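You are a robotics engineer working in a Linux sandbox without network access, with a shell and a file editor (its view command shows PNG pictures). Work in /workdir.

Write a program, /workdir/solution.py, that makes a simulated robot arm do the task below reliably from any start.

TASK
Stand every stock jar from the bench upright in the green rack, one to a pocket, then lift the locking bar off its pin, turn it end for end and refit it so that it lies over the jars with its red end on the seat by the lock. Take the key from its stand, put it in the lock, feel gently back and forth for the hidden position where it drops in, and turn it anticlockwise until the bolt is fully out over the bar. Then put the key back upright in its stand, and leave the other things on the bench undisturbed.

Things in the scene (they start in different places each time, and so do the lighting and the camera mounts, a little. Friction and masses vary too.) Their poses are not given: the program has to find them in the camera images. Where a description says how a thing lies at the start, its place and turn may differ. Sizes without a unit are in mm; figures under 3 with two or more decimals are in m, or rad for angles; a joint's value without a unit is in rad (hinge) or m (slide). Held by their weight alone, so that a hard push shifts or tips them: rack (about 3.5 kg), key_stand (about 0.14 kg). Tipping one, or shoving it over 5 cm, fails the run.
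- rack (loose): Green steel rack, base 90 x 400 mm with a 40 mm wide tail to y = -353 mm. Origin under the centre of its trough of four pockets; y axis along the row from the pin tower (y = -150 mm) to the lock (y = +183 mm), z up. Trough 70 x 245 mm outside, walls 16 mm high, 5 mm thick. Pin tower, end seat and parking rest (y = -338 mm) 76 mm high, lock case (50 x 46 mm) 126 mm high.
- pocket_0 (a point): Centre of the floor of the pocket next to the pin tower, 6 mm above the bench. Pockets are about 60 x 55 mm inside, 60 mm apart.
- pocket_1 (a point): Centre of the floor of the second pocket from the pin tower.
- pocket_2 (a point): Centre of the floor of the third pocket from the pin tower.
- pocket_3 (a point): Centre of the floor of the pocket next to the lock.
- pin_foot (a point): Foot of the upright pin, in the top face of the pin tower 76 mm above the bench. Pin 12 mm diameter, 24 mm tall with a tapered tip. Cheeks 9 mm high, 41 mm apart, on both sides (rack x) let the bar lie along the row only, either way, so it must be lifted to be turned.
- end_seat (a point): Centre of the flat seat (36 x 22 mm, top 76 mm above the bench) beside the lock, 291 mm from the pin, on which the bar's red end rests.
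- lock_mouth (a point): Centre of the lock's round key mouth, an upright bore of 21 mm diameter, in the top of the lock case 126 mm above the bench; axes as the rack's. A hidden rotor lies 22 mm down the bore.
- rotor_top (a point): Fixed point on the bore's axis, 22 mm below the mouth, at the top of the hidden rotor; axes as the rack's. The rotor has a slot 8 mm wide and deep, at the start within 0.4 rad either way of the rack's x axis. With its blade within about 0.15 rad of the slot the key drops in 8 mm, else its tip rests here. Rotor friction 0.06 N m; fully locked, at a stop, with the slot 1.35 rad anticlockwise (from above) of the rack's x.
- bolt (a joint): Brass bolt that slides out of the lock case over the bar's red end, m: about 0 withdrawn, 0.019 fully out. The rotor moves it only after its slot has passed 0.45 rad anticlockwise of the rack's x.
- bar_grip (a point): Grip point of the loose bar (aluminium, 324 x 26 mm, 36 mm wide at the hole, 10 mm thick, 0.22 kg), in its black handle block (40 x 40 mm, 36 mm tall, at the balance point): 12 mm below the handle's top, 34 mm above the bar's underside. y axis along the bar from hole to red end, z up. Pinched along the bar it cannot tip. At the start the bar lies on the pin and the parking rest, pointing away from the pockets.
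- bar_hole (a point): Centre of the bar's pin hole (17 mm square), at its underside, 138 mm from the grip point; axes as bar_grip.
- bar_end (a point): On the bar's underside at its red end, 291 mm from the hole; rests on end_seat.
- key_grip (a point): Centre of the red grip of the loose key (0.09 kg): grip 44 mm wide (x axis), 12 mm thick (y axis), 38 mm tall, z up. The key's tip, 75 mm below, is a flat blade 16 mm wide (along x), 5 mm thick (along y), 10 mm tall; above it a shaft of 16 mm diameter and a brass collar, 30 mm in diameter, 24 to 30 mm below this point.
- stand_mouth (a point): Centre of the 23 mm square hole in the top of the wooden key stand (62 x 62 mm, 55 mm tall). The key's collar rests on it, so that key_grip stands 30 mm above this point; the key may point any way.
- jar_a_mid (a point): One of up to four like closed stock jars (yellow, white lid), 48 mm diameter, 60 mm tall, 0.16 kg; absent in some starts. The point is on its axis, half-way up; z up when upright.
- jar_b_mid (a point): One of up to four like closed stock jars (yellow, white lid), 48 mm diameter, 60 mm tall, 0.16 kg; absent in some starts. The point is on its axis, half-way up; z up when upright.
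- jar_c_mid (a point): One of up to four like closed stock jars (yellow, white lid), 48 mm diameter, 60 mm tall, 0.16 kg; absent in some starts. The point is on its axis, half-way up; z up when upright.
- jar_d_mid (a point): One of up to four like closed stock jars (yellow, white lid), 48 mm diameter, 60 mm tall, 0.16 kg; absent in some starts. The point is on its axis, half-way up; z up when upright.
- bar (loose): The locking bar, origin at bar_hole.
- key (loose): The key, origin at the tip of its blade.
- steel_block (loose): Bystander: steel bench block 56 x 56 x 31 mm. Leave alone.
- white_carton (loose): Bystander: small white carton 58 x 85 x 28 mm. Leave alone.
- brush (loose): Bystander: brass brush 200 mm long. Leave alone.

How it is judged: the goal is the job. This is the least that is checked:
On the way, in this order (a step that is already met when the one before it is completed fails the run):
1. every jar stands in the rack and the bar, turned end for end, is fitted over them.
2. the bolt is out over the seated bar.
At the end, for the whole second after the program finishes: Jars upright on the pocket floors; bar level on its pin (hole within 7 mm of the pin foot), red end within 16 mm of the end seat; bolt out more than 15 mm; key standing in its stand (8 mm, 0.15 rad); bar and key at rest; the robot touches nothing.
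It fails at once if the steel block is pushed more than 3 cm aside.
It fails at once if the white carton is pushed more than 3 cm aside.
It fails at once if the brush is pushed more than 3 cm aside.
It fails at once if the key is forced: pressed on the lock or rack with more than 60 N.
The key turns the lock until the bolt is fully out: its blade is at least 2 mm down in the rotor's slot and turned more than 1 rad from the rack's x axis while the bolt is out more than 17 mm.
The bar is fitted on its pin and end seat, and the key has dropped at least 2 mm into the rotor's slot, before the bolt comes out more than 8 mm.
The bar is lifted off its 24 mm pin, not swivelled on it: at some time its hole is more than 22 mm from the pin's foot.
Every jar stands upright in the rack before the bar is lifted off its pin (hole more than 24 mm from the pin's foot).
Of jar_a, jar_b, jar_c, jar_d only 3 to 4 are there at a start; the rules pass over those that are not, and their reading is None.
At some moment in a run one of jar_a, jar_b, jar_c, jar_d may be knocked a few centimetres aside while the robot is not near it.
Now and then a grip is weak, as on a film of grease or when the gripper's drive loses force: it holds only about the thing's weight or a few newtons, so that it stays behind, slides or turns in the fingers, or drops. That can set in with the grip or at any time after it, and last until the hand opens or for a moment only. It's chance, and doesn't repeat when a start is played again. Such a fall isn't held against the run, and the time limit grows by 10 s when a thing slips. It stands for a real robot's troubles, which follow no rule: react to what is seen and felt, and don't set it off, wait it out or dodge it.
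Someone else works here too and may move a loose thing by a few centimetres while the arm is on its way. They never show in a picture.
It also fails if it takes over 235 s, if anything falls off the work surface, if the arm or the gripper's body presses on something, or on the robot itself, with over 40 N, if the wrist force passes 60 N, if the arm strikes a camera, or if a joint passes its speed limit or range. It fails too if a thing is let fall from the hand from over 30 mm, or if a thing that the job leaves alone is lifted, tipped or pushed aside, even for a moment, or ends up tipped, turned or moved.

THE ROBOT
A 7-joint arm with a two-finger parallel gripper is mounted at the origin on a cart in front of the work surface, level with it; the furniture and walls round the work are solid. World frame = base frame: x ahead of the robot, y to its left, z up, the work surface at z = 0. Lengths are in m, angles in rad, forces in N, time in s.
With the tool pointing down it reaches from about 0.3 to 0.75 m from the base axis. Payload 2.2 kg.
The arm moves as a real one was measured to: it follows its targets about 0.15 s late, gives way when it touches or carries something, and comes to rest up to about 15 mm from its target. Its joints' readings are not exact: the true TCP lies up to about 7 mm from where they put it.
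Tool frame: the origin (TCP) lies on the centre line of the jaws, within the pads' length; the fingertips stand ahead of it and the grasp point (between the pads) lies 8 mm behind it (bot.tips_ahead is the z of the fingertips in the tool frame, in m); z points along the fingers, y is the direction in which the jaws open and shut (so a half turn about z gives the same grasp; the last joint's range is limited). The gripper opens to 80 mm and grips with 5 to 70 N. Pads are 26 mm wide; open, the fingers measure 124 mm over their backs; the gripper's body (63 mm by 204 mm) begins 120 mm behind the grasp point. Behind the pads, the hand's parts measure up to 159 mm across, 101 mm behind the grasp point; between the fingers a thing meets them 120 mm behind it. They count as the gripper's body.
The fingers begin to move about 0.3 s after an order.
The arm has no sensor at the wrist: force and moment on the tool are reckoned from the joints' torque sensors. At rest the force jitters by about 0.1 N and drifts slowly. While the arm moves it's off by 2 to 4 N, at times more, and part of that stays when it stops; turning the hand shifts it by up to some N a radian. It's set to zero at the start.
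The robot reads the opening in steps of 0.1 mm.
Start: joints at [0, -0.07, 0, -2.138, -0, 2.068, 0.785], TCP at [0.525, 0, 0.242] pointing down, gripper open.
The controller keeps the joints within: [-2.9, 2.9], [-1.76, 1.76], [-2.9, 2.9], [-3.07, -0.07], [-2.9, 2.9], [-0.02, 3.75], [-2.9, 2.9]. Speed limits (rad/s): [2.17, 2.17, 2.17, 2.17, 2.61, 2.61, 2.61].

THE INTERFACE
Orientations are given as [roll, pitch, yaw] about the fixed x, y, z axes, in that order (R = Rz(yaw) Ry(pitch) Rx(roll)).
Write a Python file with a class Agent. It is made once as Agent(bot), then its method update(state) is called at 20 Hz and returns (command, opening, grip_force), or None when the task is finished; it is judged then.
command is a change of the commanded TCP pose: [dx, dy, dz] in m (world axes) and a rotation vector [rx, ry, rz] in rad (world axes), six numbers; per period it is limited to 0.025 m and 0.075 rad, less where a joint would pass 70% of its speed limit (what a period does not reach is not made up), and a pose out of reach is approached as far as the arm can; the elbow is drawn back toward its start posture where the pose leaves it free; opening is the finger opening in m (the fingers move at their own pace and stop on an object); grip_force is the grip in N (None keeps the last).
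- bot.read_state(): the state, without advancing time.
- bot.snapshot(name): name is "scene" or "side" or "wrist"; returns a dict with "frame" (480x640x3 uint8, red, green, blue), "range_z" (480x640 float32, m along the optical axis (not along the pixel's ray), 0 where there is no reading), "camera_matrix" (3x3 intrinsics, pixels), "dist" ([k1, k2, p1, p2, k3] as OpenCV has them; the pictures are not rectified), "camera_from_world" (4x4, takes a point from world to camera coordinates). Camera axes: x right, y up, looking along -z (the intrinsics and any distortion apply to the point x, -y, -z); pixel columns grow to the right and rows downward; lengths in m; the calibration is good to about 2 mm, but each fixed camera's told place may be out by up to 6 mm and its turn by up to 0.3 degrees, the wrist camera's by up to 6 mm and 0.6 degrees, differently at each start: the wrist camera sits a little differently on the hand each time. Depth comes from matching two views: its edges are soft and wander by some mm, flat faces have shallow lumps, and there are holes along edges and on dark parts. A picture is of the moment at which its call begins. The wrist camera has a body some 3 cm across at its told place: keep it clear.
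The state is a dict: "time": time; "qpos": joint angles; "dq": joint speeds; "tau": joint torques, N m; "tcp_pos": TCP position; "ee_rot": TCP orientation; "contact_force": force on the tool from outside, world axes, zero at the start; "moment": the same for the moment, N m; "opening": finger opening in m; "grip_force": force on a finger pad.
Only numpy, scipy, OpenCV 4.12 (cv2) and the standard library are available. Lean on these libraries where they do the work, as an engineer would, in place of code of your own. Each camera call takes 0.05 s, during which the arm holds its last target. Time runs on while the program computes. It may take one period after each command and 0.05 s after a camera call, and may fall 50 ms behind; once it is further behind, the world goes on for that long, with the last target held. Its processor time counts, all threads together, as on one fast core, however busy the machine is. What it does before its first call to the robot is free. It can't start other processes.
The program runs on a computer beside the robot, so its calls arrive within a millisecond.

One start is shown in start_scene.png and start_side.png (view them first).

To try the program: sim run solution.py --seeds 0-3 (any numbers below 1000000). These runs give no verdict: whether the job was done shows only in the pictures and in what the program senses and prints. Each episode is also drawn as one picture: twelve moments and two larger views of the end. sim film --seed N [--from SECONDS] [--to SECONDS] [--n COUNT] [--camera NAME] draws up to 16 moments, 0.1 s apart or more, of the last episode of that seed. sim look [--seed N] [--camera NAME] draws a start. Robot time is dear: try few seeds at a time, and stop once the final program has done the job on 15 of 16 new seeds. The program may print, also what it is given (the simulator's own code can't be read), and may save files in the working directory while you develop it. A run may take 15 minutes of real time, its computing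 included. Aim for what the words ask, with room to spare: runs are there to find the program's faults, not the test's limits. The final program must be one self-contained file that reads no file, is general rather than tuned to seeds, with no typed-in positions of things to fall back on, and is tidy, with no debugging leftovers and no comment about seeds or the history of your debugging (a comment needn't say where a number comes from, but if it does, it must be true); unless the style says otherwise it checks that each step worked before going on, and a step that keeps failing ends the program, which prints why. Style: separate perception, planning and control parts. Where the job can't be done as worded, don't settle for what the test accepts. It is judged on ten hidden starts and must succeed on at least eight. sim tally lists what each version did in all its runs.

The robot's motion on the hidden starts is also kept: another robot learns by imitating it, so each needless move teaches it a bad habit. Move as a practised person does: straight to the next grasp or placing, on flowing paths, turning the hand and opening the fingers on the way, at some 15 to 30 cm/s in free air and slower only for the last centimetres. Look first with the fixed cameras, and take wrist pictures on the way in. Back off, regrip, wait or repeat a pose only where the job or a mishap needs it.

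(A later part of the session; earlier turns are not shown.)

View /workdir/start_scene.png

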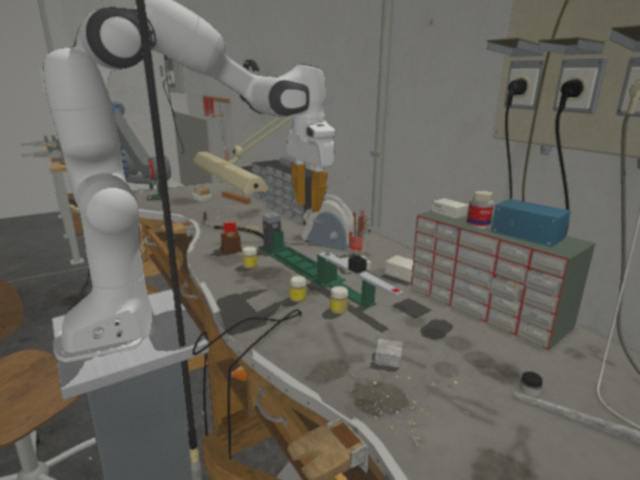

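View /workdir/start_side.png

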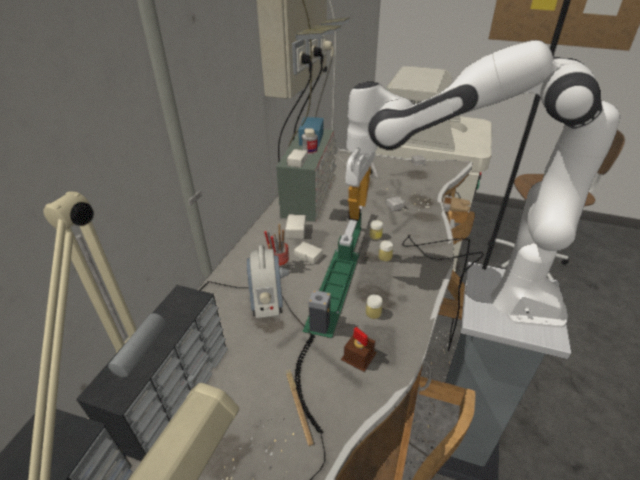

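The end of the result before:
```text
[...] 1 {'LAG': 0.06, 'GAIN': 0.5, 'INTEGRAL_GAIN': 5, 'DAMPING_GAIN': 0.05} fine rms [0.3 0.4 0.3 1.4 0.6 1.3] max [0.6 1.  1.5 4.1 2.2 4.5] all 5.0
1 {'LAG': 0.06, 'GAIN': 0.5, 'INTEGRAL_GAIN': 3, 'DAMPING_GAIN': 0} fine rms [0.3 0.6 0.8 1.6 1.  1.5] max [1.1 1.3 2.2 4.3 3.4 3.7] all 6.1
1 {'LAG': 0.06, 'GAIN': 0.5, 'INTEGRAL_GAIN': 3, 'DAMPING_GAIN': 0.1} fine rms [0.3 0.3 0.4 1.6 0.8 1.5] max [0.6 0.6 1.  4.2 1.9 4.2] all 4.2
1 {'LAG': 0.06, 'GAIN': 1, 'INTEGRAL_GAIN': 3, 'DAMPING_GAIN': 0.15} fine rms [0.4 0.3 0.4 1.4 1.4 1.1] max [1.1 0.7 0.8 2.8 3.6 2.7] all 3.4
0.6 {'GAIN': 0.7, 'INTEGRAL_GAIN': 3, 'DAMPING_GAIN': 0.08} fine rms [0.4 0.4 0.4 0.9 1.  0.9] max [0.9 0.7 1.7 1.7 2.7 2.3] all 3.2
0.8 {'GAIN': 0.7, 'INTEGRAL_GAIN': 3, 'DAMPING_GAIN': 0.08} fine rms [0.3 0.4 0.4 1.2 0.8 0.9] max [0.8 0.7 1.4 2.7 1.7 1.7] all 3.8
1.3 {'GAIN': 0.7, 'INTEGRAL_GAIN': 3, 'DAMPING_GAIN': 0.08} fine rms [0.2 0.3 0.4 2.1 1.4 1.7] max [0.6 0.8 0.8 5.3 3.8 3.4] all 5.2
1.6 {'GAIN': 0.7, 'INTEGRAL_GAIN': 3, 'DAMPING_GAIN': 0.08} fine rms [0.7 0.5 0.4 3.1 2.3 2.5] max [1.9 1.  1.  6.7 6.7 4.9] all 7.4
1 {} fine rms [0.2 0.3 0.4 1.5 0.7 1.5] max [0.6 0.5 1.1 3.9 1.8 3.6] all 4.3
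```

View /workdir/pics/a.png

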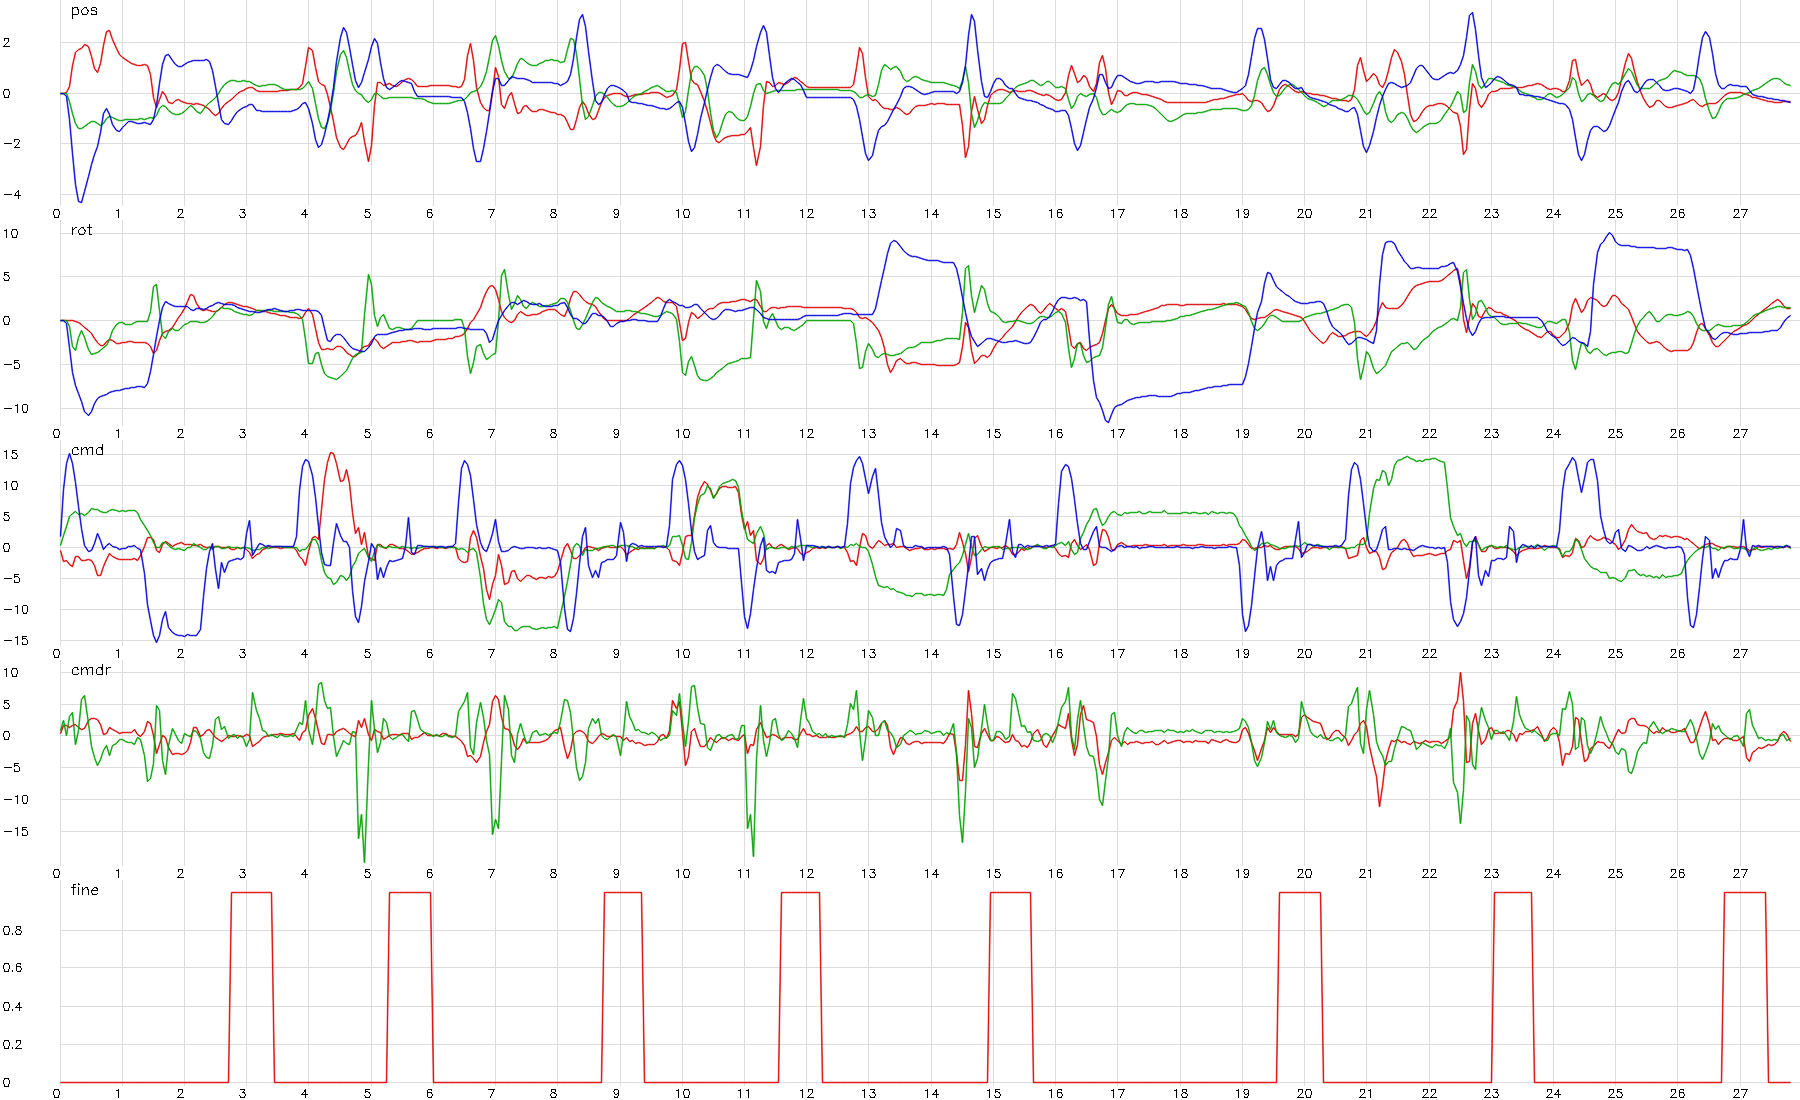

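```bash
cd /workdir; sed -i 's/LAG = 0.08/LAG = 0.07/; s/= 0.5, 3.0, 0.05/= 0.7, 3.5, 0.07/' parts/4a_arm.py
cat > parts/1_shapes.py <<'E'
# ---- the things -------------------------------------------------------------

PLAIN, DARK, GREEN, YELLOW, RED, WOOD, BRASS = (1 << bit for bit in range(7))
GREY = PLAIN | DARK
COLOUR_EDGE, DEPTH_EDGE = "colour", "depth"     # how a part's outline shows in a picture

Part = namedtuple("Part", "centre half is_round bevel colour outline")


def box(x, y, z, colour, outline=None, bevel=0.0):
    """A box from its (low, high) extents in mm; one number is a half-width."""
    low, high = np.array([e if isinstance(e, tuple) else (-e, e) for e in (x, y, z)]).T / 1000
    return Part((low + high) / 2, (high - low) / 2, False, bevel / 1000, colour, outline)


def cylinder(radius, z, colour, outline=None, at=(0, 0)):
    """An upright cylinder, sizes in mm."""
    extents = [(centre - radius, centre + radius) for centre in at]
    return box(*extents, z, colour, outline)._replace(is_round=True)


class Shape:
    """A rigid thing as a union of boxes and cylinders."""

    def __init__(self, *parts):
        self.parts = parts
        self.centres = np.array([part.centre for part in parts], np.float32)
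        self.bevels = np.array([part.bevel for part in parts], np.float32)
        self.cores = np.array([part.half - part.bevel for part in parts], np.float32)
        self.is_round = np.array([part.is_round for part in parts])
        self.colours = np.array([part.colour for part in parts], np.uint8)
        self.low = np.min([part.centre - part.half for part in parts], 0)
        self.high = np.max([part.centre + part.half for part in parts], 0)
        self.corners = [self.core_corners(part) for part in parts]
        self.skin = np.vstack([self.skin_points(part) for part in parts])

    @staticmethod
    def core_corners(part):
        if part.is_round:
            angles = np.linspace(0, 2 * np.pi, 12 if part.half[0] < 0.005 else 36, endpoint=False)
            ring = np.c_[np.cos(angles), np.sin(angles)]
        else:
            ring = [(-1, -1), (1, -1), (1, 1), (-1, 1)]
        return part.centre + np.array([(x, y, z) for z in (-1, 1) for x, y in ring]) * (part.half - part.bevel)

    @staticmethod
    def skin_points(part):
        """Points on the part's surface, some 5 mm apart."""
        grid = np.stack(np.meshgrid(*(np.linspace(-1, 1, int(h / 0.0025) + 2) for h in part.half)), -1)
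        grid = grid[np.abs(grid).max(-1) == 1]
        if part.is_round:
            grid[:, :2] /= np.maximum(np.linalg.norm(grid[:, :2], axis=1, keepdims=True), 1.0)
        return part.centre + grid * part.half

    def distance(self, points, colours=None):
        """Signed distance and its gradient, to the nearest part that has each point's colour."""
        offset = points.astype(np.float32)[:, None] - self.centres
        beyond = np.abs(offset) - self.cores
        rounds = self.is_round
        beyond[:, rounds, 0] = np.hypot(offset[:, rounds, 0], offset[:, rounds, 1]) - self.cores[rounds, 0]
        beyond[:, rounds, 1] = -1.0
        outside = np.maximum(beyond, 0)
        deepest = np.maximum(np.maximum(beyond[..., 0], beyond[..., 1]), beyond[..., 2])
        distance = np.sqrt(np.einsum("npk,npk->np", outside, outside)) + np.minimum(deepest, 0) - self.bevels
        if colours is not None:
            distance[(colours[:, None] & self.colours) == 0] = 1.0
        nearest = np.arange(len(points)), distance.argmin(1)
        offset, beyond, rounds = offset[nearest], beyond[nearest], rounds[nearest[1]]
        share = np.where(deepest[nearest][:, None] > 0, unit(outside[nearest]), np.eye(3)[beyond.argmax(1)])
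        gradient = share * np.sign(offset)
        gradient[rounds, :2] = share[rounds, :1] * unit(offset[rounds, :2])
        return distance[nearest], gradient


RACK = Shape(
    box(45, (-188, 212), (0, 6), GREEN, COLOUR_EDGE, 1),                # base
    box(20, (-353, -180), (0, 6), GREEN, COLOUR_EDGE, 1),               # tail
    *(box((x - 2.5, x + 2.5), 122.5, (0, 16), GREEN) for x in (-32.5, 32.5)),
    *(box(35, (y - 2.5, y + 2.5), (0, 16), GREEN) for y in (-120, -60, 0, 60, 120)),
    box(24.5, (-172, -128), (0, 76), GREEN),                            # pin tower
    *(box((x - 2, x + 2), (-172, -128), (70, 85), GREEN) for x in (-22.5, 22.5)),
    cylinder(6, (76, 100), GREY, at=(0, -150)),                         # pin
    box(18, (130, 152), (0, 76), GREEN | DARK),                         # end seat
    box(18, (-348, -328), (0, 76), GREEN | DARK),                       # parking rest
    box(25, (160, 206), (0, 126), GREY),                                # lock case and its screws
    *(cylinder(3, (126, 127), BRASS, COLOUR_EDGE, at=(x, y)) for x in (-20, 20) for y in (165, 201)))
POCKETS = np.array([[0.0, y, 0.006] for y in (-0.09, -0.03, 0.03, 0.09)])
WALL_HEIGHT = 0.010                             # above a pocket's floor
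PIN_FOOT, PIN_HEIGHT = np.array([0.0, -0.150, 0.076]), 0.024
END_SEAT = np.array([0.0, 0.141, 0.076])
LOCK_MOUTH, ROTOR_DEPTH, SLOT_DEPTH = np.array([0.0, 0.183, 0.126]), 0.022, 0.008
SLOT_RANGE, LOCKED_ANGLE, BLADE_PLAY = 0.4, 1.35, 0.19

JAR = Shape(                                    # origin: jar_mid
    cylinder(24, (-30, 14), YELLOW, COLOUR_EDGE),
    cylinder(24, (14, 30), GREY, DEPTH_EDGE))
JAR_RADIUS, JAR_HALF = 0.024, 0.030

BAR = Shape(                                    # origin: bar_grip
    box(20, 20, (-24, 12), DARK, COLOUR_EDGE, 4),
    box(13, (-120, 165), (-34, -24), GREY, DEPTH_EDGE),
    box(18, (-159, -117), (-34, -24), GREY, DEPTH_EDGE),
    box(9, (140, 160), (-24, -23.7), RED, COLOUR_EDGE))
BAR_HOLE, BAR_END = np.array([0.0, -0.138, -0.034]), np.array([0.0, 0.153, -0.034])
BAR_FITTED = upright(PIN_FOOT - BAR_HOLE)       # in the rack's frame
BAR_PARKED = upright(PIN_FOOT + BAR_HOLE * [1, 1, -1], np.pi)

KEY = Shape(                                    # origin: key_grip
    box(22, 6, 19, RED, COLOUR_EDGE, 4),
    cylinder(15, (-30, -24), BRASS, COLOUR_EDGE),
    cylinder(8, (-65, -19), GREY),
    box(8, 2.5, (-75, -65), GREY | BRASS))
KEY_TIP = np.array([0.0, 0.0, -0.075])

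STAND = Shape(                                  # origin: stand_mouth
    box(31, 31, (-55, 0), WOOD, COLOUR_EDGE),
    box(35, 35, (-55, -49), WOOD, COLOUR_EDGE))
STAND_HEIGHT, KEY_OVER_STAND = 0.055, 0.030


E
cat > parts/2a_view.py <<'E'
# =============================================================================
# PERCEPTION
# =============================================================================

def colour_classes(rgb):
    """One colour bit for each pixel; the classes hold in light and in shadow."""
    hsv = cv2.cvtColor(rgb, cv2.COLOR_RGB2HSV)
    classes = np.full(rgb.shape[:2], PLAIN, np.uint8)
    for colour, low, high in ((DARK, (0, 0, 0), (180, 255, 52)),
                              (GREEN, (58, 70, 18), (88, 255, 255)),
                              (YELLOW, (23, 95, 35), (36, 255, 255)),
                              (BRASS, (15, 105, 45), (22, 255, 255)),
                              (WOOD, (5, 95, 22), (14, 255, 255)),
                              (RED, (0, 140, 40), (4, 255, 255)),
                              (RED, (174, 140, 40), (180, 255, 255))):
        classes[cv2.inRange(hsv, low, high) > 0] = colour
    return classes


class Lens:
    """A camera's projection, and the rays of the pixels that are turned into points."""

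    def __init__(self, shot, stride):
        self.matrix, self.stride = np.array(shot["camera_matrix"]), stride
        self.distortion = np.array(shot["dist"], float)
        rows, columns = shot["range_z"].shape
        grid = np.stack(np.meshgrid(np.arange(0, columns, stride), np.arange(0, rows, stride)), -1)
        flat = cv2.undistortPoints(grid.reshape(-1, 1, 2).astype(np.float32), self.matrix, self.distortion)
        flat = flat.reshape(grid.shape)
        self.rays = np.dstack([flat[..., 0], -flat[..., 1], -np.ones_like(flat[..., 0])])

    def pixels(self, points):
        """Pixel positions of points given in the camera's frame."""
        k1, k2, p1, p2, k3 = self.distortion
        depth = np.maximum(-points[..., 2], 0.01)
        x, y = np.clip(points[..., 0] / depth, -1.5, 1.5), np.clip(-points[..., 1] / depth, -1.5, 1.5)
        r = x * x + y * y
        scale = 1 + r * (k1 + r * (k2 + r * k3))
        bent = np.stack([x * scale + 2 * p1 * x * y + p2 * (r + 2 * x * x),
                         y * scale + 2 * p2 * x * y + p1 * (r + 2 * y * y)], -1)
        return (bent * np.diag(self.matrix)[:2] + self.matrix[:2, 2]).astype(np.float32)


def sample(image, pixels, blend=cv2.INTER_NEAREST):
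    return cv2.remap(image, pixels, None, blend)


class View:
    """One picture with its coloured points in the world frame."""

    def __init__(self, shot, lens, pose):
        self.lens, self.rgb, self.depth = lens, shot["frame"], shot["range_z"]
        self.classes = colour_classes(self.rgb)
        self.hand = None        # for a wrist picture, the TCP's pose at that moment
        depth = np.ascontiguousarray(self.depth[::lens.stride, ::lens.stride])
        kernel = np.ones((3, 3), np.uint8)
        spread = cv2.dilate(depth, kernel) - cv2.erode(np.where(depth > 0, depth, 9), kernel)
        keep = np.flatnonzero((depth > 0) & (depth < 2.0) & (spread < 0.004 + 0.022 * depth))
        self.points = lens.rays.reshape(-1, 3).take(keep, 0) * depth.take(keep)[:, None]
        self.colours = self.classes[::lens.stride, ::lens.stride].ravel().take(keep)
        self.pose = np.eye(4)
        self.move_to(pose)

    def in_frame(self, pose):
        """The points in the frame of this pose."""
        return cv2.transform(self.points[None], inverse(pose)[:3])[0]

    def move_to(self, pose):
        self.points, self.pose = self.in_frame(self.pose @ inverse(pose)), pose

    def keep(self, chosen):
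        chosen = np.flatnonzero(chosen)
        self.points, self.colours = self.points.take(chosen, 0), self.colours.take(chosen)

    def near(self, place, radius, colours=0xFF, above=0.004):
        """The points of these colours within a horizontal radius of a place."""
        x, y, z = self.points.T
        return self.points[((x - place[0]) ** 2 + (y - place[1]) ** 2 < radius ** 2)
                           & (z > above) & (self.colours & colours > 0)]

    def bench_plane(self, about):
        """Slopes along x and y of the bench as seen, and its height at a place; or None."""
        points = self.near(about, 0.35, PLAIN, above=-0.02)[::7]
        points = points[points[:, 2] < 0.02].astype(float)
        if len(points) < 300:
            return None
        terms = np.c_[points[:, :2] - about[:2], np.ones(len(points))]
        miss = points[:, 2] - np.median(points[:, 2])
        for _ in range(4):
            flat = np.abs(miss) < 3 * np.median(np.abs(miss))
            plane = np.linalg.lstsq(terms[flat], points[flat, 2], rcond=None)[0]
            miss = points[:, 2] - terms @ plane
        return plane

    def edge_offsets(self, to_camera, points, outward, reach, colour, kind):
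        """How far outward of each expected outline point the outline is seen, and whether it is."""
        points, outward = apply(to_camera, points), outward @ to_camera[:3, :3].T
        expected = -points[:, 2:]
        pixel = expected / self.lens.matrix[0, 0]
        half = int(np.clip(reach / np.median(pixel), 2, 30)) + 4
        steps = np.arange(-half, half + 1)
        centre = self.lens.pixels(points)
        stride = self.lens.pixels(points + outward * pixel) - centre
        lines = (centre[:, None] + steps[:, None] * stride[:, None]).astype(np.float32)
        depth = sample(self.depth, lines)
        if kind == COLOUR_EDGE:
            classes = sample(self.classes, lines)
            inside, outside = classes & colour > 0, (classes > 0) & (classes & colour == 0)
        else:
            outside = depth > expected + 0.012 + reach / 2
            inside = (depth > 0) & ~outside
        slack = 0.008 + 1.5 * reach + 6 * pixel
        before, after = depth[:, :-8], depth[:, 8:]
        gap = 0 if kind == COLOUR_EDGE else 2      # depth has holes along its edges
        crossing = (inside[:, 4:-4] & ~inside[:, 5:-3] & inside[:, 2:-6]
                    & outside[:, 6 + gap:len(steps) - 2 + gap]
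                    & ((before == 0) | (np.abs(before - expected) < 2 * slack))
                    & ((after == 0) | (after > np.where(before > 0, before, expected) - 0.004 - 4 * pixel)))
        nearest = np.where(crossing, np.abs(steps[4:-4] + 0.5), 99).argmin(1)
        offset = steps[4:-4][nearest] + 0.5
        offset, sharp = self.sharpen(centre, stride, offset)
        return offset * pixel[:, 0], crossing.any(1), sharp

    def sharpen(self, centre, stride, offset):
        """Refine edge offsets to a fraction of a pixel where two colours blend cleanly."""
        steps = offset[:, None] + np.arange(-3, 3.1, 0.5)
        lines = (centre[:, None] + steps[..., None] * stride[:, None]).astype(np.float32)
        colour = sample(self.rgb, lines, cv2.INTER_LINEAR).astype(np.float32)
        contrast = colour[:, :1] - colour[:, -1:]
        strength = (contrast ** 2).sum(2)
        share = ((colour - colour[:, -1:]) * contrast).sum(2) / (strength + 1e-6)
        sharp = (strength[:, 0] > 15 ** 2) & (np.abs(np.diff(share)).sum(1) < 1.25)
        return np.where(sharp, offset - 3 + (share.sum(1) - 0.5) / 2, offset), sharp


# ---- fitting a shape --------------------------------------------------------

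Fit = namedtuple("Fit", "pose support stray spread")

STANDING = np.array([0.02, 0.02, 0.0007, 0.001, 0.001, 0.2])    # how far a first guess may be out
FREE = np.array([0.02, 0.02, 0.02, 0.3, 0.3, 0.3])


def outline_samples(shape, to_camera):
    """For each colour and kind of edge: points on the shape's outline, and outward normals."""
    eye = inverse(to_camera)[:3, 3]

    def flatten(points):
        seen = apply(to_camera, points)
        return np.clip(seen[:, :2] / np.maximum(-seen[:, 2:], 0.02) * 400 + 400, -4000, 4000).astype(np.float32)

    flat = [flatten(corners) for corners in shape.corners]
    hulls = [cv2.convexHull(corners, returnPoints=False)[:, 0] for corners in flat]
    groups = {}
    for part, corners, hull in zip(shape.parts, shape.corners, hulls):
        if part.outline:
            start, along = corners[hull], corners[np.roll(hull, -1)] - corners[hull]
            outward = unit(np.cross(along, start - eye))
            outward *= np.sign(((start - part.centre) * outward).sum(1))[:, None]
            counts = np.ceil(np.linalg.norm(along, axis=1) / 0.004).astype(int)
            side = np.repeat(np.arange(len(hull)), counts)
            share = (np.arange(len(side)) - (np.cumsum(counts) - counts)[side] + 0.5) / counts[side]
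            points = start[side] + along[side] * share[:, None] + outward[side] * part.bevel
            groups.setdefault((part.colour, part.outline), []).append(np.c_[points, outward[side]])
    for (colour, kind), samples in groups.items():
        cover = np.zeros((800, 800), np.uint8)
        for part, corners, hull in zip(shape.parts, flat, hulls):
            if part.colour & colour or kind == DEPTH_EDGE:
                cv2.fillConvexPoly(cover, np.rint(corners[hull]).astype(np.int32), 1)
        points, outward = np.hsplit(np.vstack(samples), 2)
        beyond = points + outward * 0.007 * np.linalg.norm(points - eye, axis=1, keepdims=True)
        free = sample(cover, flatten(beyond)[None])[0] == 0
        if free.any():
            yield colour, kind, points[free], outward[free]


def points_about(view, shape, pose, margin, count):
    """Up to count of the view's points that could belong to the shape at this pose."""
    within = cv2.inRange(view.in_frame(pose)[None], tuple(shape.low - margin), tuple(shape.high + margin))
    chosen = np.flatnonzero(within)
    wanted = view.colours[chosen] & np.bitwise_or.reduce(shape.colours) > 0
    on_bench = (view.points[chosen, 2] < 0.005) & (view.colours[chosen] & GREY > 0)
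    chosen = chosen[wanted & ~on_bench]
    if len(chosen) > count:
        chosen = chosen[(np.arange(count) * 0.6180339887 % 1 * len(chosen)).astype(int)]
    return view.points[chosen], view.colours[chosen]


def fit_shape(view, shape, guess, doubt, reaches=(0.012, 0.005, 0.002), count=500):
    """Refine a pose by robust least squares on the outline and the depth points.

    doubt is the guess's standard error in the shape's own axes; reaches are the distances
    over which matches are sought in each round. Returns None if too little of it is seen.
    """
    points, colours = points_about(view, shape, guess, reaches[0], count)
    if len(points) < 25:
        return None
    pose, prior = guess, np.diag(doubt ** -2.0)
    noise = 0.001 + 0.002 * norm(view.pose[:3, 3] - guess[:3, 3]) ** 2
    for reach in reaches:
        local = apply(inverse(pose), points)
        distance, gradient = shape.distance(local, colours)
        terms = [(local, gradient, distance, np.full(len(local), 3 * noise))]
        to_camera = inverse(view.pose) @ pose
        for colour, kind, rim, outward in outline_samples(shape, to_camera):
            offset, seen, sharp = view.edge_offsets(to_camera, rim, outward, reach, colour, kind)
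            terms.append((rim[seen], outward[seen], offset[seen], np.where(sharp[seen], noise, 2.5 * noise)))
        where, normal, miss, error = (np.concatenate(column) for column in zip(*terms))
        slope = np.c_[normal, np.cross(where, normal)]
        gone = twist_between(np.eye(4), inverse(guess) @ pose)
        twist = np.zeros(6)
        for _ in range(4):
            weight = error ** -2 / (1 + ((miss - slope @ twist) / (reach / 2 + error / 3)) ** 2) ** 2
            information = np.einsum("ni,nj->ij", slope * weight[:, None], slope) + prior
            twist = np.linalg.solve(information, (weight * miss) @ slope - prior @ gone)
        pose = pose @ displaced(np.eye(4), twist)
    distance = np.abs(miss - slope @ twist)[:len(local)]
    vivid = colours & GREY == 0
    stray = np.mean(distance[vivid] > 0.003 + noise) if vivid.sum() > 10 else 0.0
    return Fit(pose, np.mean(distance < 0.002 + noise), stray, np.sqrt(np.diag(np.linalg.inv(information))))


# ---- calibration and cameras ------------------------------------------------

class Calibration:
    """The wrist camera's true mount, and the offsets of the joints' readings."""

    def __init__(self):
        self.mount_error = np.eye(4)
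        # Seven joint offsets, then what is left of the camera's tilt about the tool's x and y.
        self.estimate = np.zeros(9)
        self.covariance = np.diag([1e-5, 0.004, 0.004, 0.004, 0.015, 0.005, 1e-5, 0.0015, 0.002]) ** 2

    @property
    def joint_offsets(self):
        return self.estimate[:7]

    def camera_pose(self, hand, told_mount):
        return hand @ make_pose(np.zeros(3), turn([*self.estimate[7:], 0.0])) @ self.mount_error @ told_mount

    def fit_fingers(self, view, told_mount, opening):
        """Find the mount from the straight inner edges of the open fingers."""
        rim = [(x, 1, TIPS) for x in np.linspace(-0.010, 0.011, 20)]
        rim += [(-PAD_HALF, 1, z) for z in np.linspace(0.005, -0.050, 40)]
        rim = np.vstack([np.array(rim) * [1, side * opening / 2, 1] for side in (-1, 1)])
        along = np.tile(np.repeat([[1.0, 0, 0], [0, 0, 1.0]], [20, 40], 0), (2, 1))
        prior = np.diag(np.repeat([0.004, 0.007], 3) ** -2.0)
        to_tool, gone = np.eye(4), np.zeros(6)
        for reach in (0.010, 0.004, 0.002):
            to_camera = inverse(told_mount) @ to_tool
            outward = unit(np.cross(along, rim - inverse(to_camera)[:3, 3]))
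            outward *= -np.sign(outward[:, 1:2] * rim[:, 1:2])
            miss, seen, sharp = view.edge_offsets(to_camera, rim, outward, reach, BRASS | WOOD, COLOUR_EDGE)
            slope, twist = np.c_[outward, np.cross(rim, outward)], np.zeros(6)
            for scale in reach / np.array([1, 3, 10]):
                weight = (seen & sharp) / 0.00015 ** 2 / (1 + ((miss - slope @ twist) / scale) ** 2) ** 2
                twist = np.linalg.solve((slope.T * weight) @ slope + prior, (weight * miss) @ slope - prior @ gone)
            to_tool, gone = to_tool @ displaced(np.eye(4), twist), gone + twist
        if np.mean(seen & (np.abs(miss - slope @ twist) < 0.0004)) < 0.4:
            raise GiveUp("the wrist camera does not show the fingers where they should be")
        self.mount_error = inverse(to_tool)

    def fit_bench(self, plane, hand, jacobian):
        """Kalman update: a bench that is not seen level and at zero height shows reading errors."""
        effect = np.c_[jacobian, np.vstack([np.zeros((3, 2)), hand[:3, :2]])]
        slope = np.array([effect[4], -effect[3], -effect[2]])
        spread = slope @ self.covariance @ slope.T + np.diag([0.001, 0.001, 0.0005]) ** 2
        if plane @ np.linalg.solve(spread, plane) < 30:
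            gain = self.covariance @ slope.T @ np.linalg.inv(spread)
            self.estimate += gain @ plane
            self.covariance -= gain @ slope @ self.covariance


class Cameras:
    """Takes pictures and places them in one world frame, with the bench at z = 0."""

    def __init__(self, bot, calibration):
        self.bot, self.calibration = bot, calibration
        self.lenses, self.fixed_poses, self.told_mount = {}, {}, None

    def shoot(self, name, stride):
        shot = self.bot.snapshot(name)
        if name not in self.lenses:
            self.lenses[name] = Lens(shot, stride)
        return shot, self.lenses[name], inverse(np.array(shot["camera_from_world"]))

    def fixed(self, name):
        shot, lens, pose = self.shoot(name, 1)
        view = View(shot, lens, self.fixed_poses.get(name, pose))
        x, y, z = view.points.T
        view.keep((x > 0.15) & (x * x + y * y < 1.0) & (z > -0.03) & (z < 0.45))
        if name not in self.fixed_poses:
            middle = kinematics(START_JOINTS)[0][:3, 3] * [1, 1, 0]
            plane = view.bench_plane(middle)
            if plane is None:
                raise GiveUp(f"the {name} camera does not show the bench")
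            level = make_pose(middle - UP * plane[2], turn([-plane[1], plane[0], 0])) @ make_pose(-middle)
            self.fixed_poses[name] = level @ pose
            view.move_to(self.fixed_poses[name])
        return view

    def wrist(self):
        state, calibration = self.bot.read_state(), self.calibration
        told_hand, jacobian, _ = kinematics(state["qpos"])
        shot, lens, told_camera = self.shoot("wrist", 2)
        view = View(shot, lens, told_camera)
        if self.told_mount is None:
            self.told_mount = inverse(told_hand) @ told_camera
            calibration.fit_fingers(view, self.told_mount, state["opening"])

        def place():
            view.hand = displaced(told_camera @ inverse(self.told_mount), jacobian @ calibration.joint_offsets)
            view.move_to(calibration.camera_pose(view.hand, self.told_mount))

        place()
        x, y, z = view.in_frame(view.hand).T
        fingers = ((np.abs(x) < PAD_HALF + 0.005) & (z < TIPS + 0.003)
                   & (np.abs(y) > state["opening"] / 2 - 0.002))
        view.keep(~(fingers & (view.colours & (BRASS | WOOD | YELLOW) > 0)) & (z > -0.07))
        plane = view.bench_plane(view.hand[:3, 3])
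        if plane is not None:
            calibration.fit_bench(plane, view.hand, jacobian)
            place()
        return view


E
cat > dev/pt.py <<'E'
import time,glob
from util import *
for f in ['0_head','1_shapes']+[x[6:-3] for x in sorted(glob.glob('parts/2*.py'))]: exec(open(f'parts/{f}.py').read())
np.set_printoptions(suppress=True,linewidth=170,precision=2)
class Bot:
    def read_state(s): return s.state
    def snapshot(s,n): return s.d[n]
    def load(s,shot): s.state=shot['state']; s.d={shot['name']:shot}
def overlay(view,items,im=None):
    im=view.rgb[...,::-1].copy() if im is None else im
    k=im.shape[1]//640
    for shape,pose in items:
        tc=inverse(view.pose)@pose
        for c,kind,rim,out in outline_samples(shape,tc):
            off,seen,sharp=view.edge_offsets(tc,rim,out,.002,c,kind)
            for u,s,h in zip(view.lens.pixels(apply(tc,rim)),seen,sharp): cv2.circle(im,(int((u[0]+.5)*k),int((u[1]+.5)*k)),1,(255,255,0) if s and h else (255,0,0) if s else (255,0,255),-1)
    return im
def big(view,k): return cv2.resize(view.rgb[...,::-1],None,fx=k,fy=k,interpolation=cv2.INTER_CUBIC)
def show(name,f):
    if f is None: print('  ',name,None); return
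    print('  ',name,f.pose[:3,3]*1000,'yaw %.1f lean %.1f sup %.2f stray %.3f'%(yaw_of(f.pose)*1000,lean_of(f.pose)*1000,f.support,f.stray),f.spread*1000)
E
cat > dev/t1.py <<'E'
from pt import *
log,shots=pickle.load(open('data/explore.pkl','rb'))
b=Bot(); cal=Calibration(); cam=Cameras(b,cal); ims=[]
rack=upright([.587+.004,.077-.006,0],-.05+.01)
for i,s in enumerate(shots[:15]):
    b.load(s); t=time.time(); v=cam.wrist(); t1=time.time(); f=fit_shape(v,RACK,rack,STANDING*[1,1,1,1,1,.2]); t2=time.time()
    print(i,round(t1-t,3),round(t2-t1,3),cal.estimate*1000); show('rack',f); it=[(RACK,f.pose)] if f else []
    f=fit_shape(v,BAR,rack@BAR_PARKED,STANDING); 
    if f: show('bar',f); it.append((BAR,f.pose))
    for j in ((.483,.008),(.49,.187),(.46,-.27)):
        p=v.near(j,.05,GREY,.05)
        if len(p)>50:
            f=fit_shape(v,JAR,upright([*p.mean(0)[:2],.03]),STANDING*[1,1,1,1,1,0.001]); show('jar',f); it.append((JAR,f.pose))
    p=v.near((.62,.33),.06,RED,.08)
    if len(p)>50:
        c=p.mean(0); u=np.linalg.svd(p[:,:2]-c[:2],full_matrices=False)[2][0]
        f=fit_shape(v,KEY,upright([c[0],c[1],.085],np.arctan(u[1]/u[0])),STANDING); show('key',f); it.append((KEY,f.pose))
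        f=fit_shape(v,STAND,upright([*f.pose[:2,3],.055],.3),STANDING); show('stand',f); it.append((STAND,f.pose))
    if i in (2,5,6,7,9,13): ims.append(overlay(v,it,big(v,2))[150:900,150:1150])
tile(ims,'pics/a.png',2)
print(twist_between(np.eye(4),inverse(cal.mount_error))*1000)
E
OMP_NUM_THREADS=1 python3 dev/t1.py
```

View /workdir/pics/a.png

```text
0 0.036 0.017 [ 0.    0.1  -0.1   0.07 17.99  1.72 -0.    0.2   0.33]
   rack [588.46  74.71   0.41] yaw -51.8 lean 0.1 sup 0.82 stray 0.000 [0.09 0.34 0.23 0.9  0.99 0.66]
   bar [ 573.3  -213.03  110.37] yaw 3089.3 lean 0.1 sup 0.97 stray 0.000 [0.23 0.41 0.21 0.97 1.   3.7 ]
   jar [465.84   5.14  30.24] yaw 0.0 lean 0.1 sup 1.00 stray 0.000 [0.32 0.33 0.22 1.   1.   0.2 ]
   jar [474.31 186.97  30.32] yaw -0.0 lean 0.0 sup 0.99 stray 0.000 [0.3  0.32 0.24 1.   1.   0.2 ]
   jar [ 435.22 -269.12   30.24] yaw 0.0 lean 0.0 sup 0.98 stray 0.000 [0.32 0.31 0.28 1.   1.   0.2 ]
1 0.009 0.011 [ 0.    0.58  1.37  0.22 18.32  1.66 -0.    0.3   0.56]
   rack [588.81  74.92   0.31] yaw -52.7 lean 0.2 sup 0.70 stray 0.000 [0.2  0.83 0.25 0.92 0.99 1.02]
   bar [ 573.88 -211.84  110.45] yaw 3092.5 lean 0.1 sup 0.98 stray 0.000 [0.16 0.3  0.17 0.9  1.   1.92]
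2 0.009 0.01 [ 0.    0.92  2.    0.45 18.43  1.51  0.    0.28  0.8 ]
   rack [588.89  76.25   0.25] yaw -51.2 lean 0.1 sup 0.51 stray 0.000 [0.63 0.54 0.35 0.95 1.   2.49]
   bar [ 574.22 -211.58  110.49] yaw 3090.9 lean 0.1 sup 0.97 stray 0.000 [0.15 0.24 0.16 0.87 1.   1.42]
   jar [467.16   7.63  30.4 ] yaw -0.0 lean 0.0 sup 0.97 stray 0.012 [0.3  0.29 0.3  1.   1.   0.2 ]
   jar [ 436.02 -267.12   30.3 ] yaw -0.0 lean 0.0 sup 0.99 stray 0.000 [0.31 0.29 0.23 1.   1.   0.2 ]
3 0.008 0.01 [ 0.    1.25  2.32  0.75 18.4   1.39  0.    0.32  0.93]
   rack [588.89  76.19   0.3 ] yaw -49.8 lean 0.1 sup 0.41 stray 0.005 [1.13 0.48 0.38 0.95 1.   4.24]
   bar [ 574.43 -211.32  110.42] yaw 3090.0 lean 0.1 sup 1.00 stray 0.000 [0.16 0.25 0.17 0.91 1.   1.64]
   jar [ 435.22 -266.26   30.38] yaw 0.0 lean 0.0 sup 0.99 stray 0.000 [0.28 0.27 0.24 1.   1.   0.2 ]
4 0.008 0.011 [ 0.    1.33  2.37  0.83 18.42  1.37  0.    0.33  0.94]
   rack [589.07  76.46   0.18] yaw -52.1 lean 0.2 sup 0.64 stray 0.000 [0.3  0.53 0.29 0.93 1.   1.41]
   bar [ 573.88 -211.26  110.34] yaw 3094.1 lean 0.2 sup 0.98 stray 0.000 [0.16 0.25 0.16 0.87 1.   1.54]
   jar [467.51   8.21  30.26] yaw 0.0 lean 0.0 sup 0.97 stray 0.000 [0.56 0.82 0.37 1.   1.   0.2 ]
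   jar [ 435.87 -267.19   30.11] yaw -0.0 lean 0.0 sup 1.00 stray 0.000 [0.31 0.28 0.24 1.   1.   0.2 ]
5 0.008 0.01 [ 0.    1.24  2.32  0.76 18.45  1.23  0.    0.26  1.02]
   rack [588.39  76.66   0.1 ] yaw -50.9 lean 0.1 sup 0.87 stray 0.000 [0.13 0.33 0.21 0.86 0.99 0.87]
   bar [ 573.2  -211.25  110.23] yaw 3087.5 lean 0.0 sup 0.95 stray 0.000 [0.68 0.82 0.21 0.97 1.   7.8 ]
   jar [465.22   6.36  30.24] yaw -0.0 lean 0.1 sup 1.00 stray 0.000 [0.28 0.27 0.23 1.   1.   0.2 ]
6 0.008 0.011 [ 0.    1.2   2.19  0.74 18.67  1.05  0.    0.06  1.09]
   rack [587.84  76.35   0.27] yaw -49.8 lean 0.1 sup 0.97 stray 0.000 [0.13 0.27 0.21 0.89 0.95 1.12]
   jar [472.39 187.31  30.28] yaw 0.0 lean 0.1 sup 1.00 stray 0.000 [0.28 0.28 0.22 1.   1.   0.2 ]
   key [615.24 360.43  84.76] yaw 633.8 lean 0.0 sup 1.00 stray 0.000 [ 0.26  0.19  0.26  1.    1.   18.25]
   stand [615.94 359.82  55.3 ] yaw 298.9 lean 0.1 sup 1.00 stray 0.002 [0.23 0.26 0.21 1.   0.99 8.93]
7 0.009 0.011 [ 0.    1.53  2.18  1.12 19.09  0.91  0.   -0.29  1.06]
   rack [587.46  76.65   0.41] yaw -49.6 lean 0.2 sup 0.95 stray 0.000 [0.37 0.25 0.25 0.92 0.96 2.74]
   key [614.54 360.26  84.72] yaw 630.5 lean 0.0 sup 1.00 stray 0.000 [ 0.36  0.22  0.22  1.    1.   16.64]
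   stand [616.6  360.69  55.55] yaw 280.0 lean 0.0 sup 1.00 stray 0.000 [0.24 0.27 0.18 0.99 0.99 9.27]
8 0.008 0.009 [ 0.    1.8   2.17  1.48 18.98  0.61  0.   -0.19  1.25]
   rack [586.91  76.69   0.44] yaw -50.8 lean 0.1 sup 0.95 stray 0.000 [0.37 0.24 0.29 0.93 0.95 2.55]
   jar [472.2  186.92  30.44] yaw -0.0 lean 0.0 sup 0.97 stray 0.006 [0.38 0.52 0.28 1.   1.   0.2 ]
   key [614.5  359.91  84.84] yaw 657.7 lean 0.1 sup 0.99 stray 0.000 [ 0.28  0.22  0.23  1.    1.   22.57]
   stand [614.89 362.08  55.59] yaw 262.4 lean 0.1 sup 1.00 stray 0.002 [0.24 0.26 0.18 0.99 0.99 9.21]
9 0.007 0.01 [ 0.    1.8   2.14  1.5  19.04  0.54  0.   -0.22  1.31]
   rack [587.4   76.78   0.36] yaw -50.8 lean 0.1 sup 0.97 stray 0.003 [0.1  0.2  0.21 0.86 0.93 0.83]
   jar [465.48   6.29  30.2 ] yaw 0.0 lean 0.1 sup 0.99 stray 0.005 [0.39 0.38 0.27 1.   1.   0.2 ]
   jar [472.5  186.62  30.16] yaw -0.0 lean 0.0 sup 1.00 stray 0.000 [0.28 0.29 0.2  1.   1.   0.2 ]
   key [612.31 358.06  84.95] yaw 527.5 lean 0.0 sup 0.91 stray 0.000 [ 1.21  0.61  0.35  1.    1.   84.76]
   stand [613.99 358.26  55.13] yaw 293.9 lean 0.1 sup 1.00 stray 0.002 [ 0.3   0.28  0.19  1.    0.99 11.11]
10 0.008 0.011 [ 0.    1.72  2.06  1.42 19.19  0.5  -0.   -0.33  1.35]
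   rack [588.08  76.64   0.18] yaw -50.6 lean 0.2 sup 0.92 stray 0.000 [0.11 0.45 0.19 0.93 0.99 0.98]
   bar [ 564.85 -210.17  110.32] yaw 2999.4 lean 0.1 sup 0.91 stray 0.000 [ 1.66  0.55  0.24  0.98  1.   13.74]
   jar [466.72   5.25  30.22] yaw -0.0 lean 0.1 sup 0.99 stray 0.000 [0.36 0.26 0.22 1.   1.   0.2 ]
   jar [473.5  188.45  30.11] yaw 0.0 lean 0.1 sup 0.99 stray 0.000 [0.28 0.28 0.23 1.   1.   0.2 ]
11 0.008 0.011 [ 0.    1.71  2.11  1.42 19.12  0.52 -0.   -0.28  1.33]
   rack [587.6   76.51   0.06] yaw -49.6 lean 0.1 sup 0.85 stray 0.000 [0.11 0.33 0.21 0.87 0.99 0.81]
   bar [ 573.5  -211.04  110.18] yaw 3093.1 lean 0.0 sup 0.96 stray 0.000 [0.59 0.86 0.21 0.97 1.   6.92]
   jar [466.7    9.39  30.08] yaw 0.0 lean 0.0 sup 0.99 stray 0.000 [0.4  0.33 0.17 1.   1.   0.2 ]
   jar [473.61 188.71  30.08] yaw -0.0 lean 0.0 sup 1.00 stray 0.000 [0.31 0.27 0.22 1.   1.   0.2 ]
12 0.008 0.011 [ 0.    1.72  2.1   1.45 19.11  0.53 -0.   -0.26  1.31]
   rack [588.09  76.37   0.13] yaw -49.3 lean 0.1 sup 0.67 stray 0.000 [0.19 0.41 0.26 0.93 0.99 1.05]
   bar [ 573.69 -211.34  110.22] yaw 3089.0 lean 0.1 sup 0.98 stray 0.000 [0.14 0.27 0.17 0.9  1.   1.7 ]
   jar [466.71   7.49  30.01] yaw -0.0 lean 0.1 sup 1.00 stray 0.000 [0.31 0.27 0.2  1.   1.   0.2 ]
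   jar [ 435.38 -267.95   30.03] yaw -0.0 lean 0.0 sup 1.00 stray 0.000 [0.27 0.28 0.21 1.   1.   0.2 ]
13 0.009 0.011 [ 0.    1.91  2.13  1.75 19.14  0.46 -0.   -0.32  1.28]
   rack [587.83  75.46  -0.12] yaw -48.9 lean 0.2 sup 1.00 stray 0.000 [0.2  0.58 0.19 0.94 0.99 1.78]
   jar [467.44   5.08  29.88] yaw -0.0 lean 0.1 sup 1.00 stray 0.000 [0.37 0.28 0.17 1.   1.   0.2 ]
14 0.007 0.01 [ 0.    2.08  2.05  2.03 19.15  0.38 -0.   -0.29  1.3 ]
   rack [588.4   76.14  -0.  ] yaw -50.9 lean 0.0 sup 0.82 stray 0.000 [0.1  0.45 0.19 0.92 0.99 0.93]
   bar [ 574.15 -211.72  109.96] yaw 3093.6 lean 0.0 sup 0.96 stray 0.000 [ 0.92  0.69  0.2   0.97  1.   10.23]
   jar [466.04   6.52  29.81] yaw 0.0 lean 0.1 sup 1.00 stray 0.000 [0.26 0.3  0.17 1.   1.   0.2 ]
   jar [474.74 188.2   30.12] yaw -0.0 lean 0.0 sup 0.98 stray 0.021 [0.23 0.26 0.23 1.   1.   0.2 ]
[-3.23  2.33 -1.64  8.54  0.1  -2.65]
```

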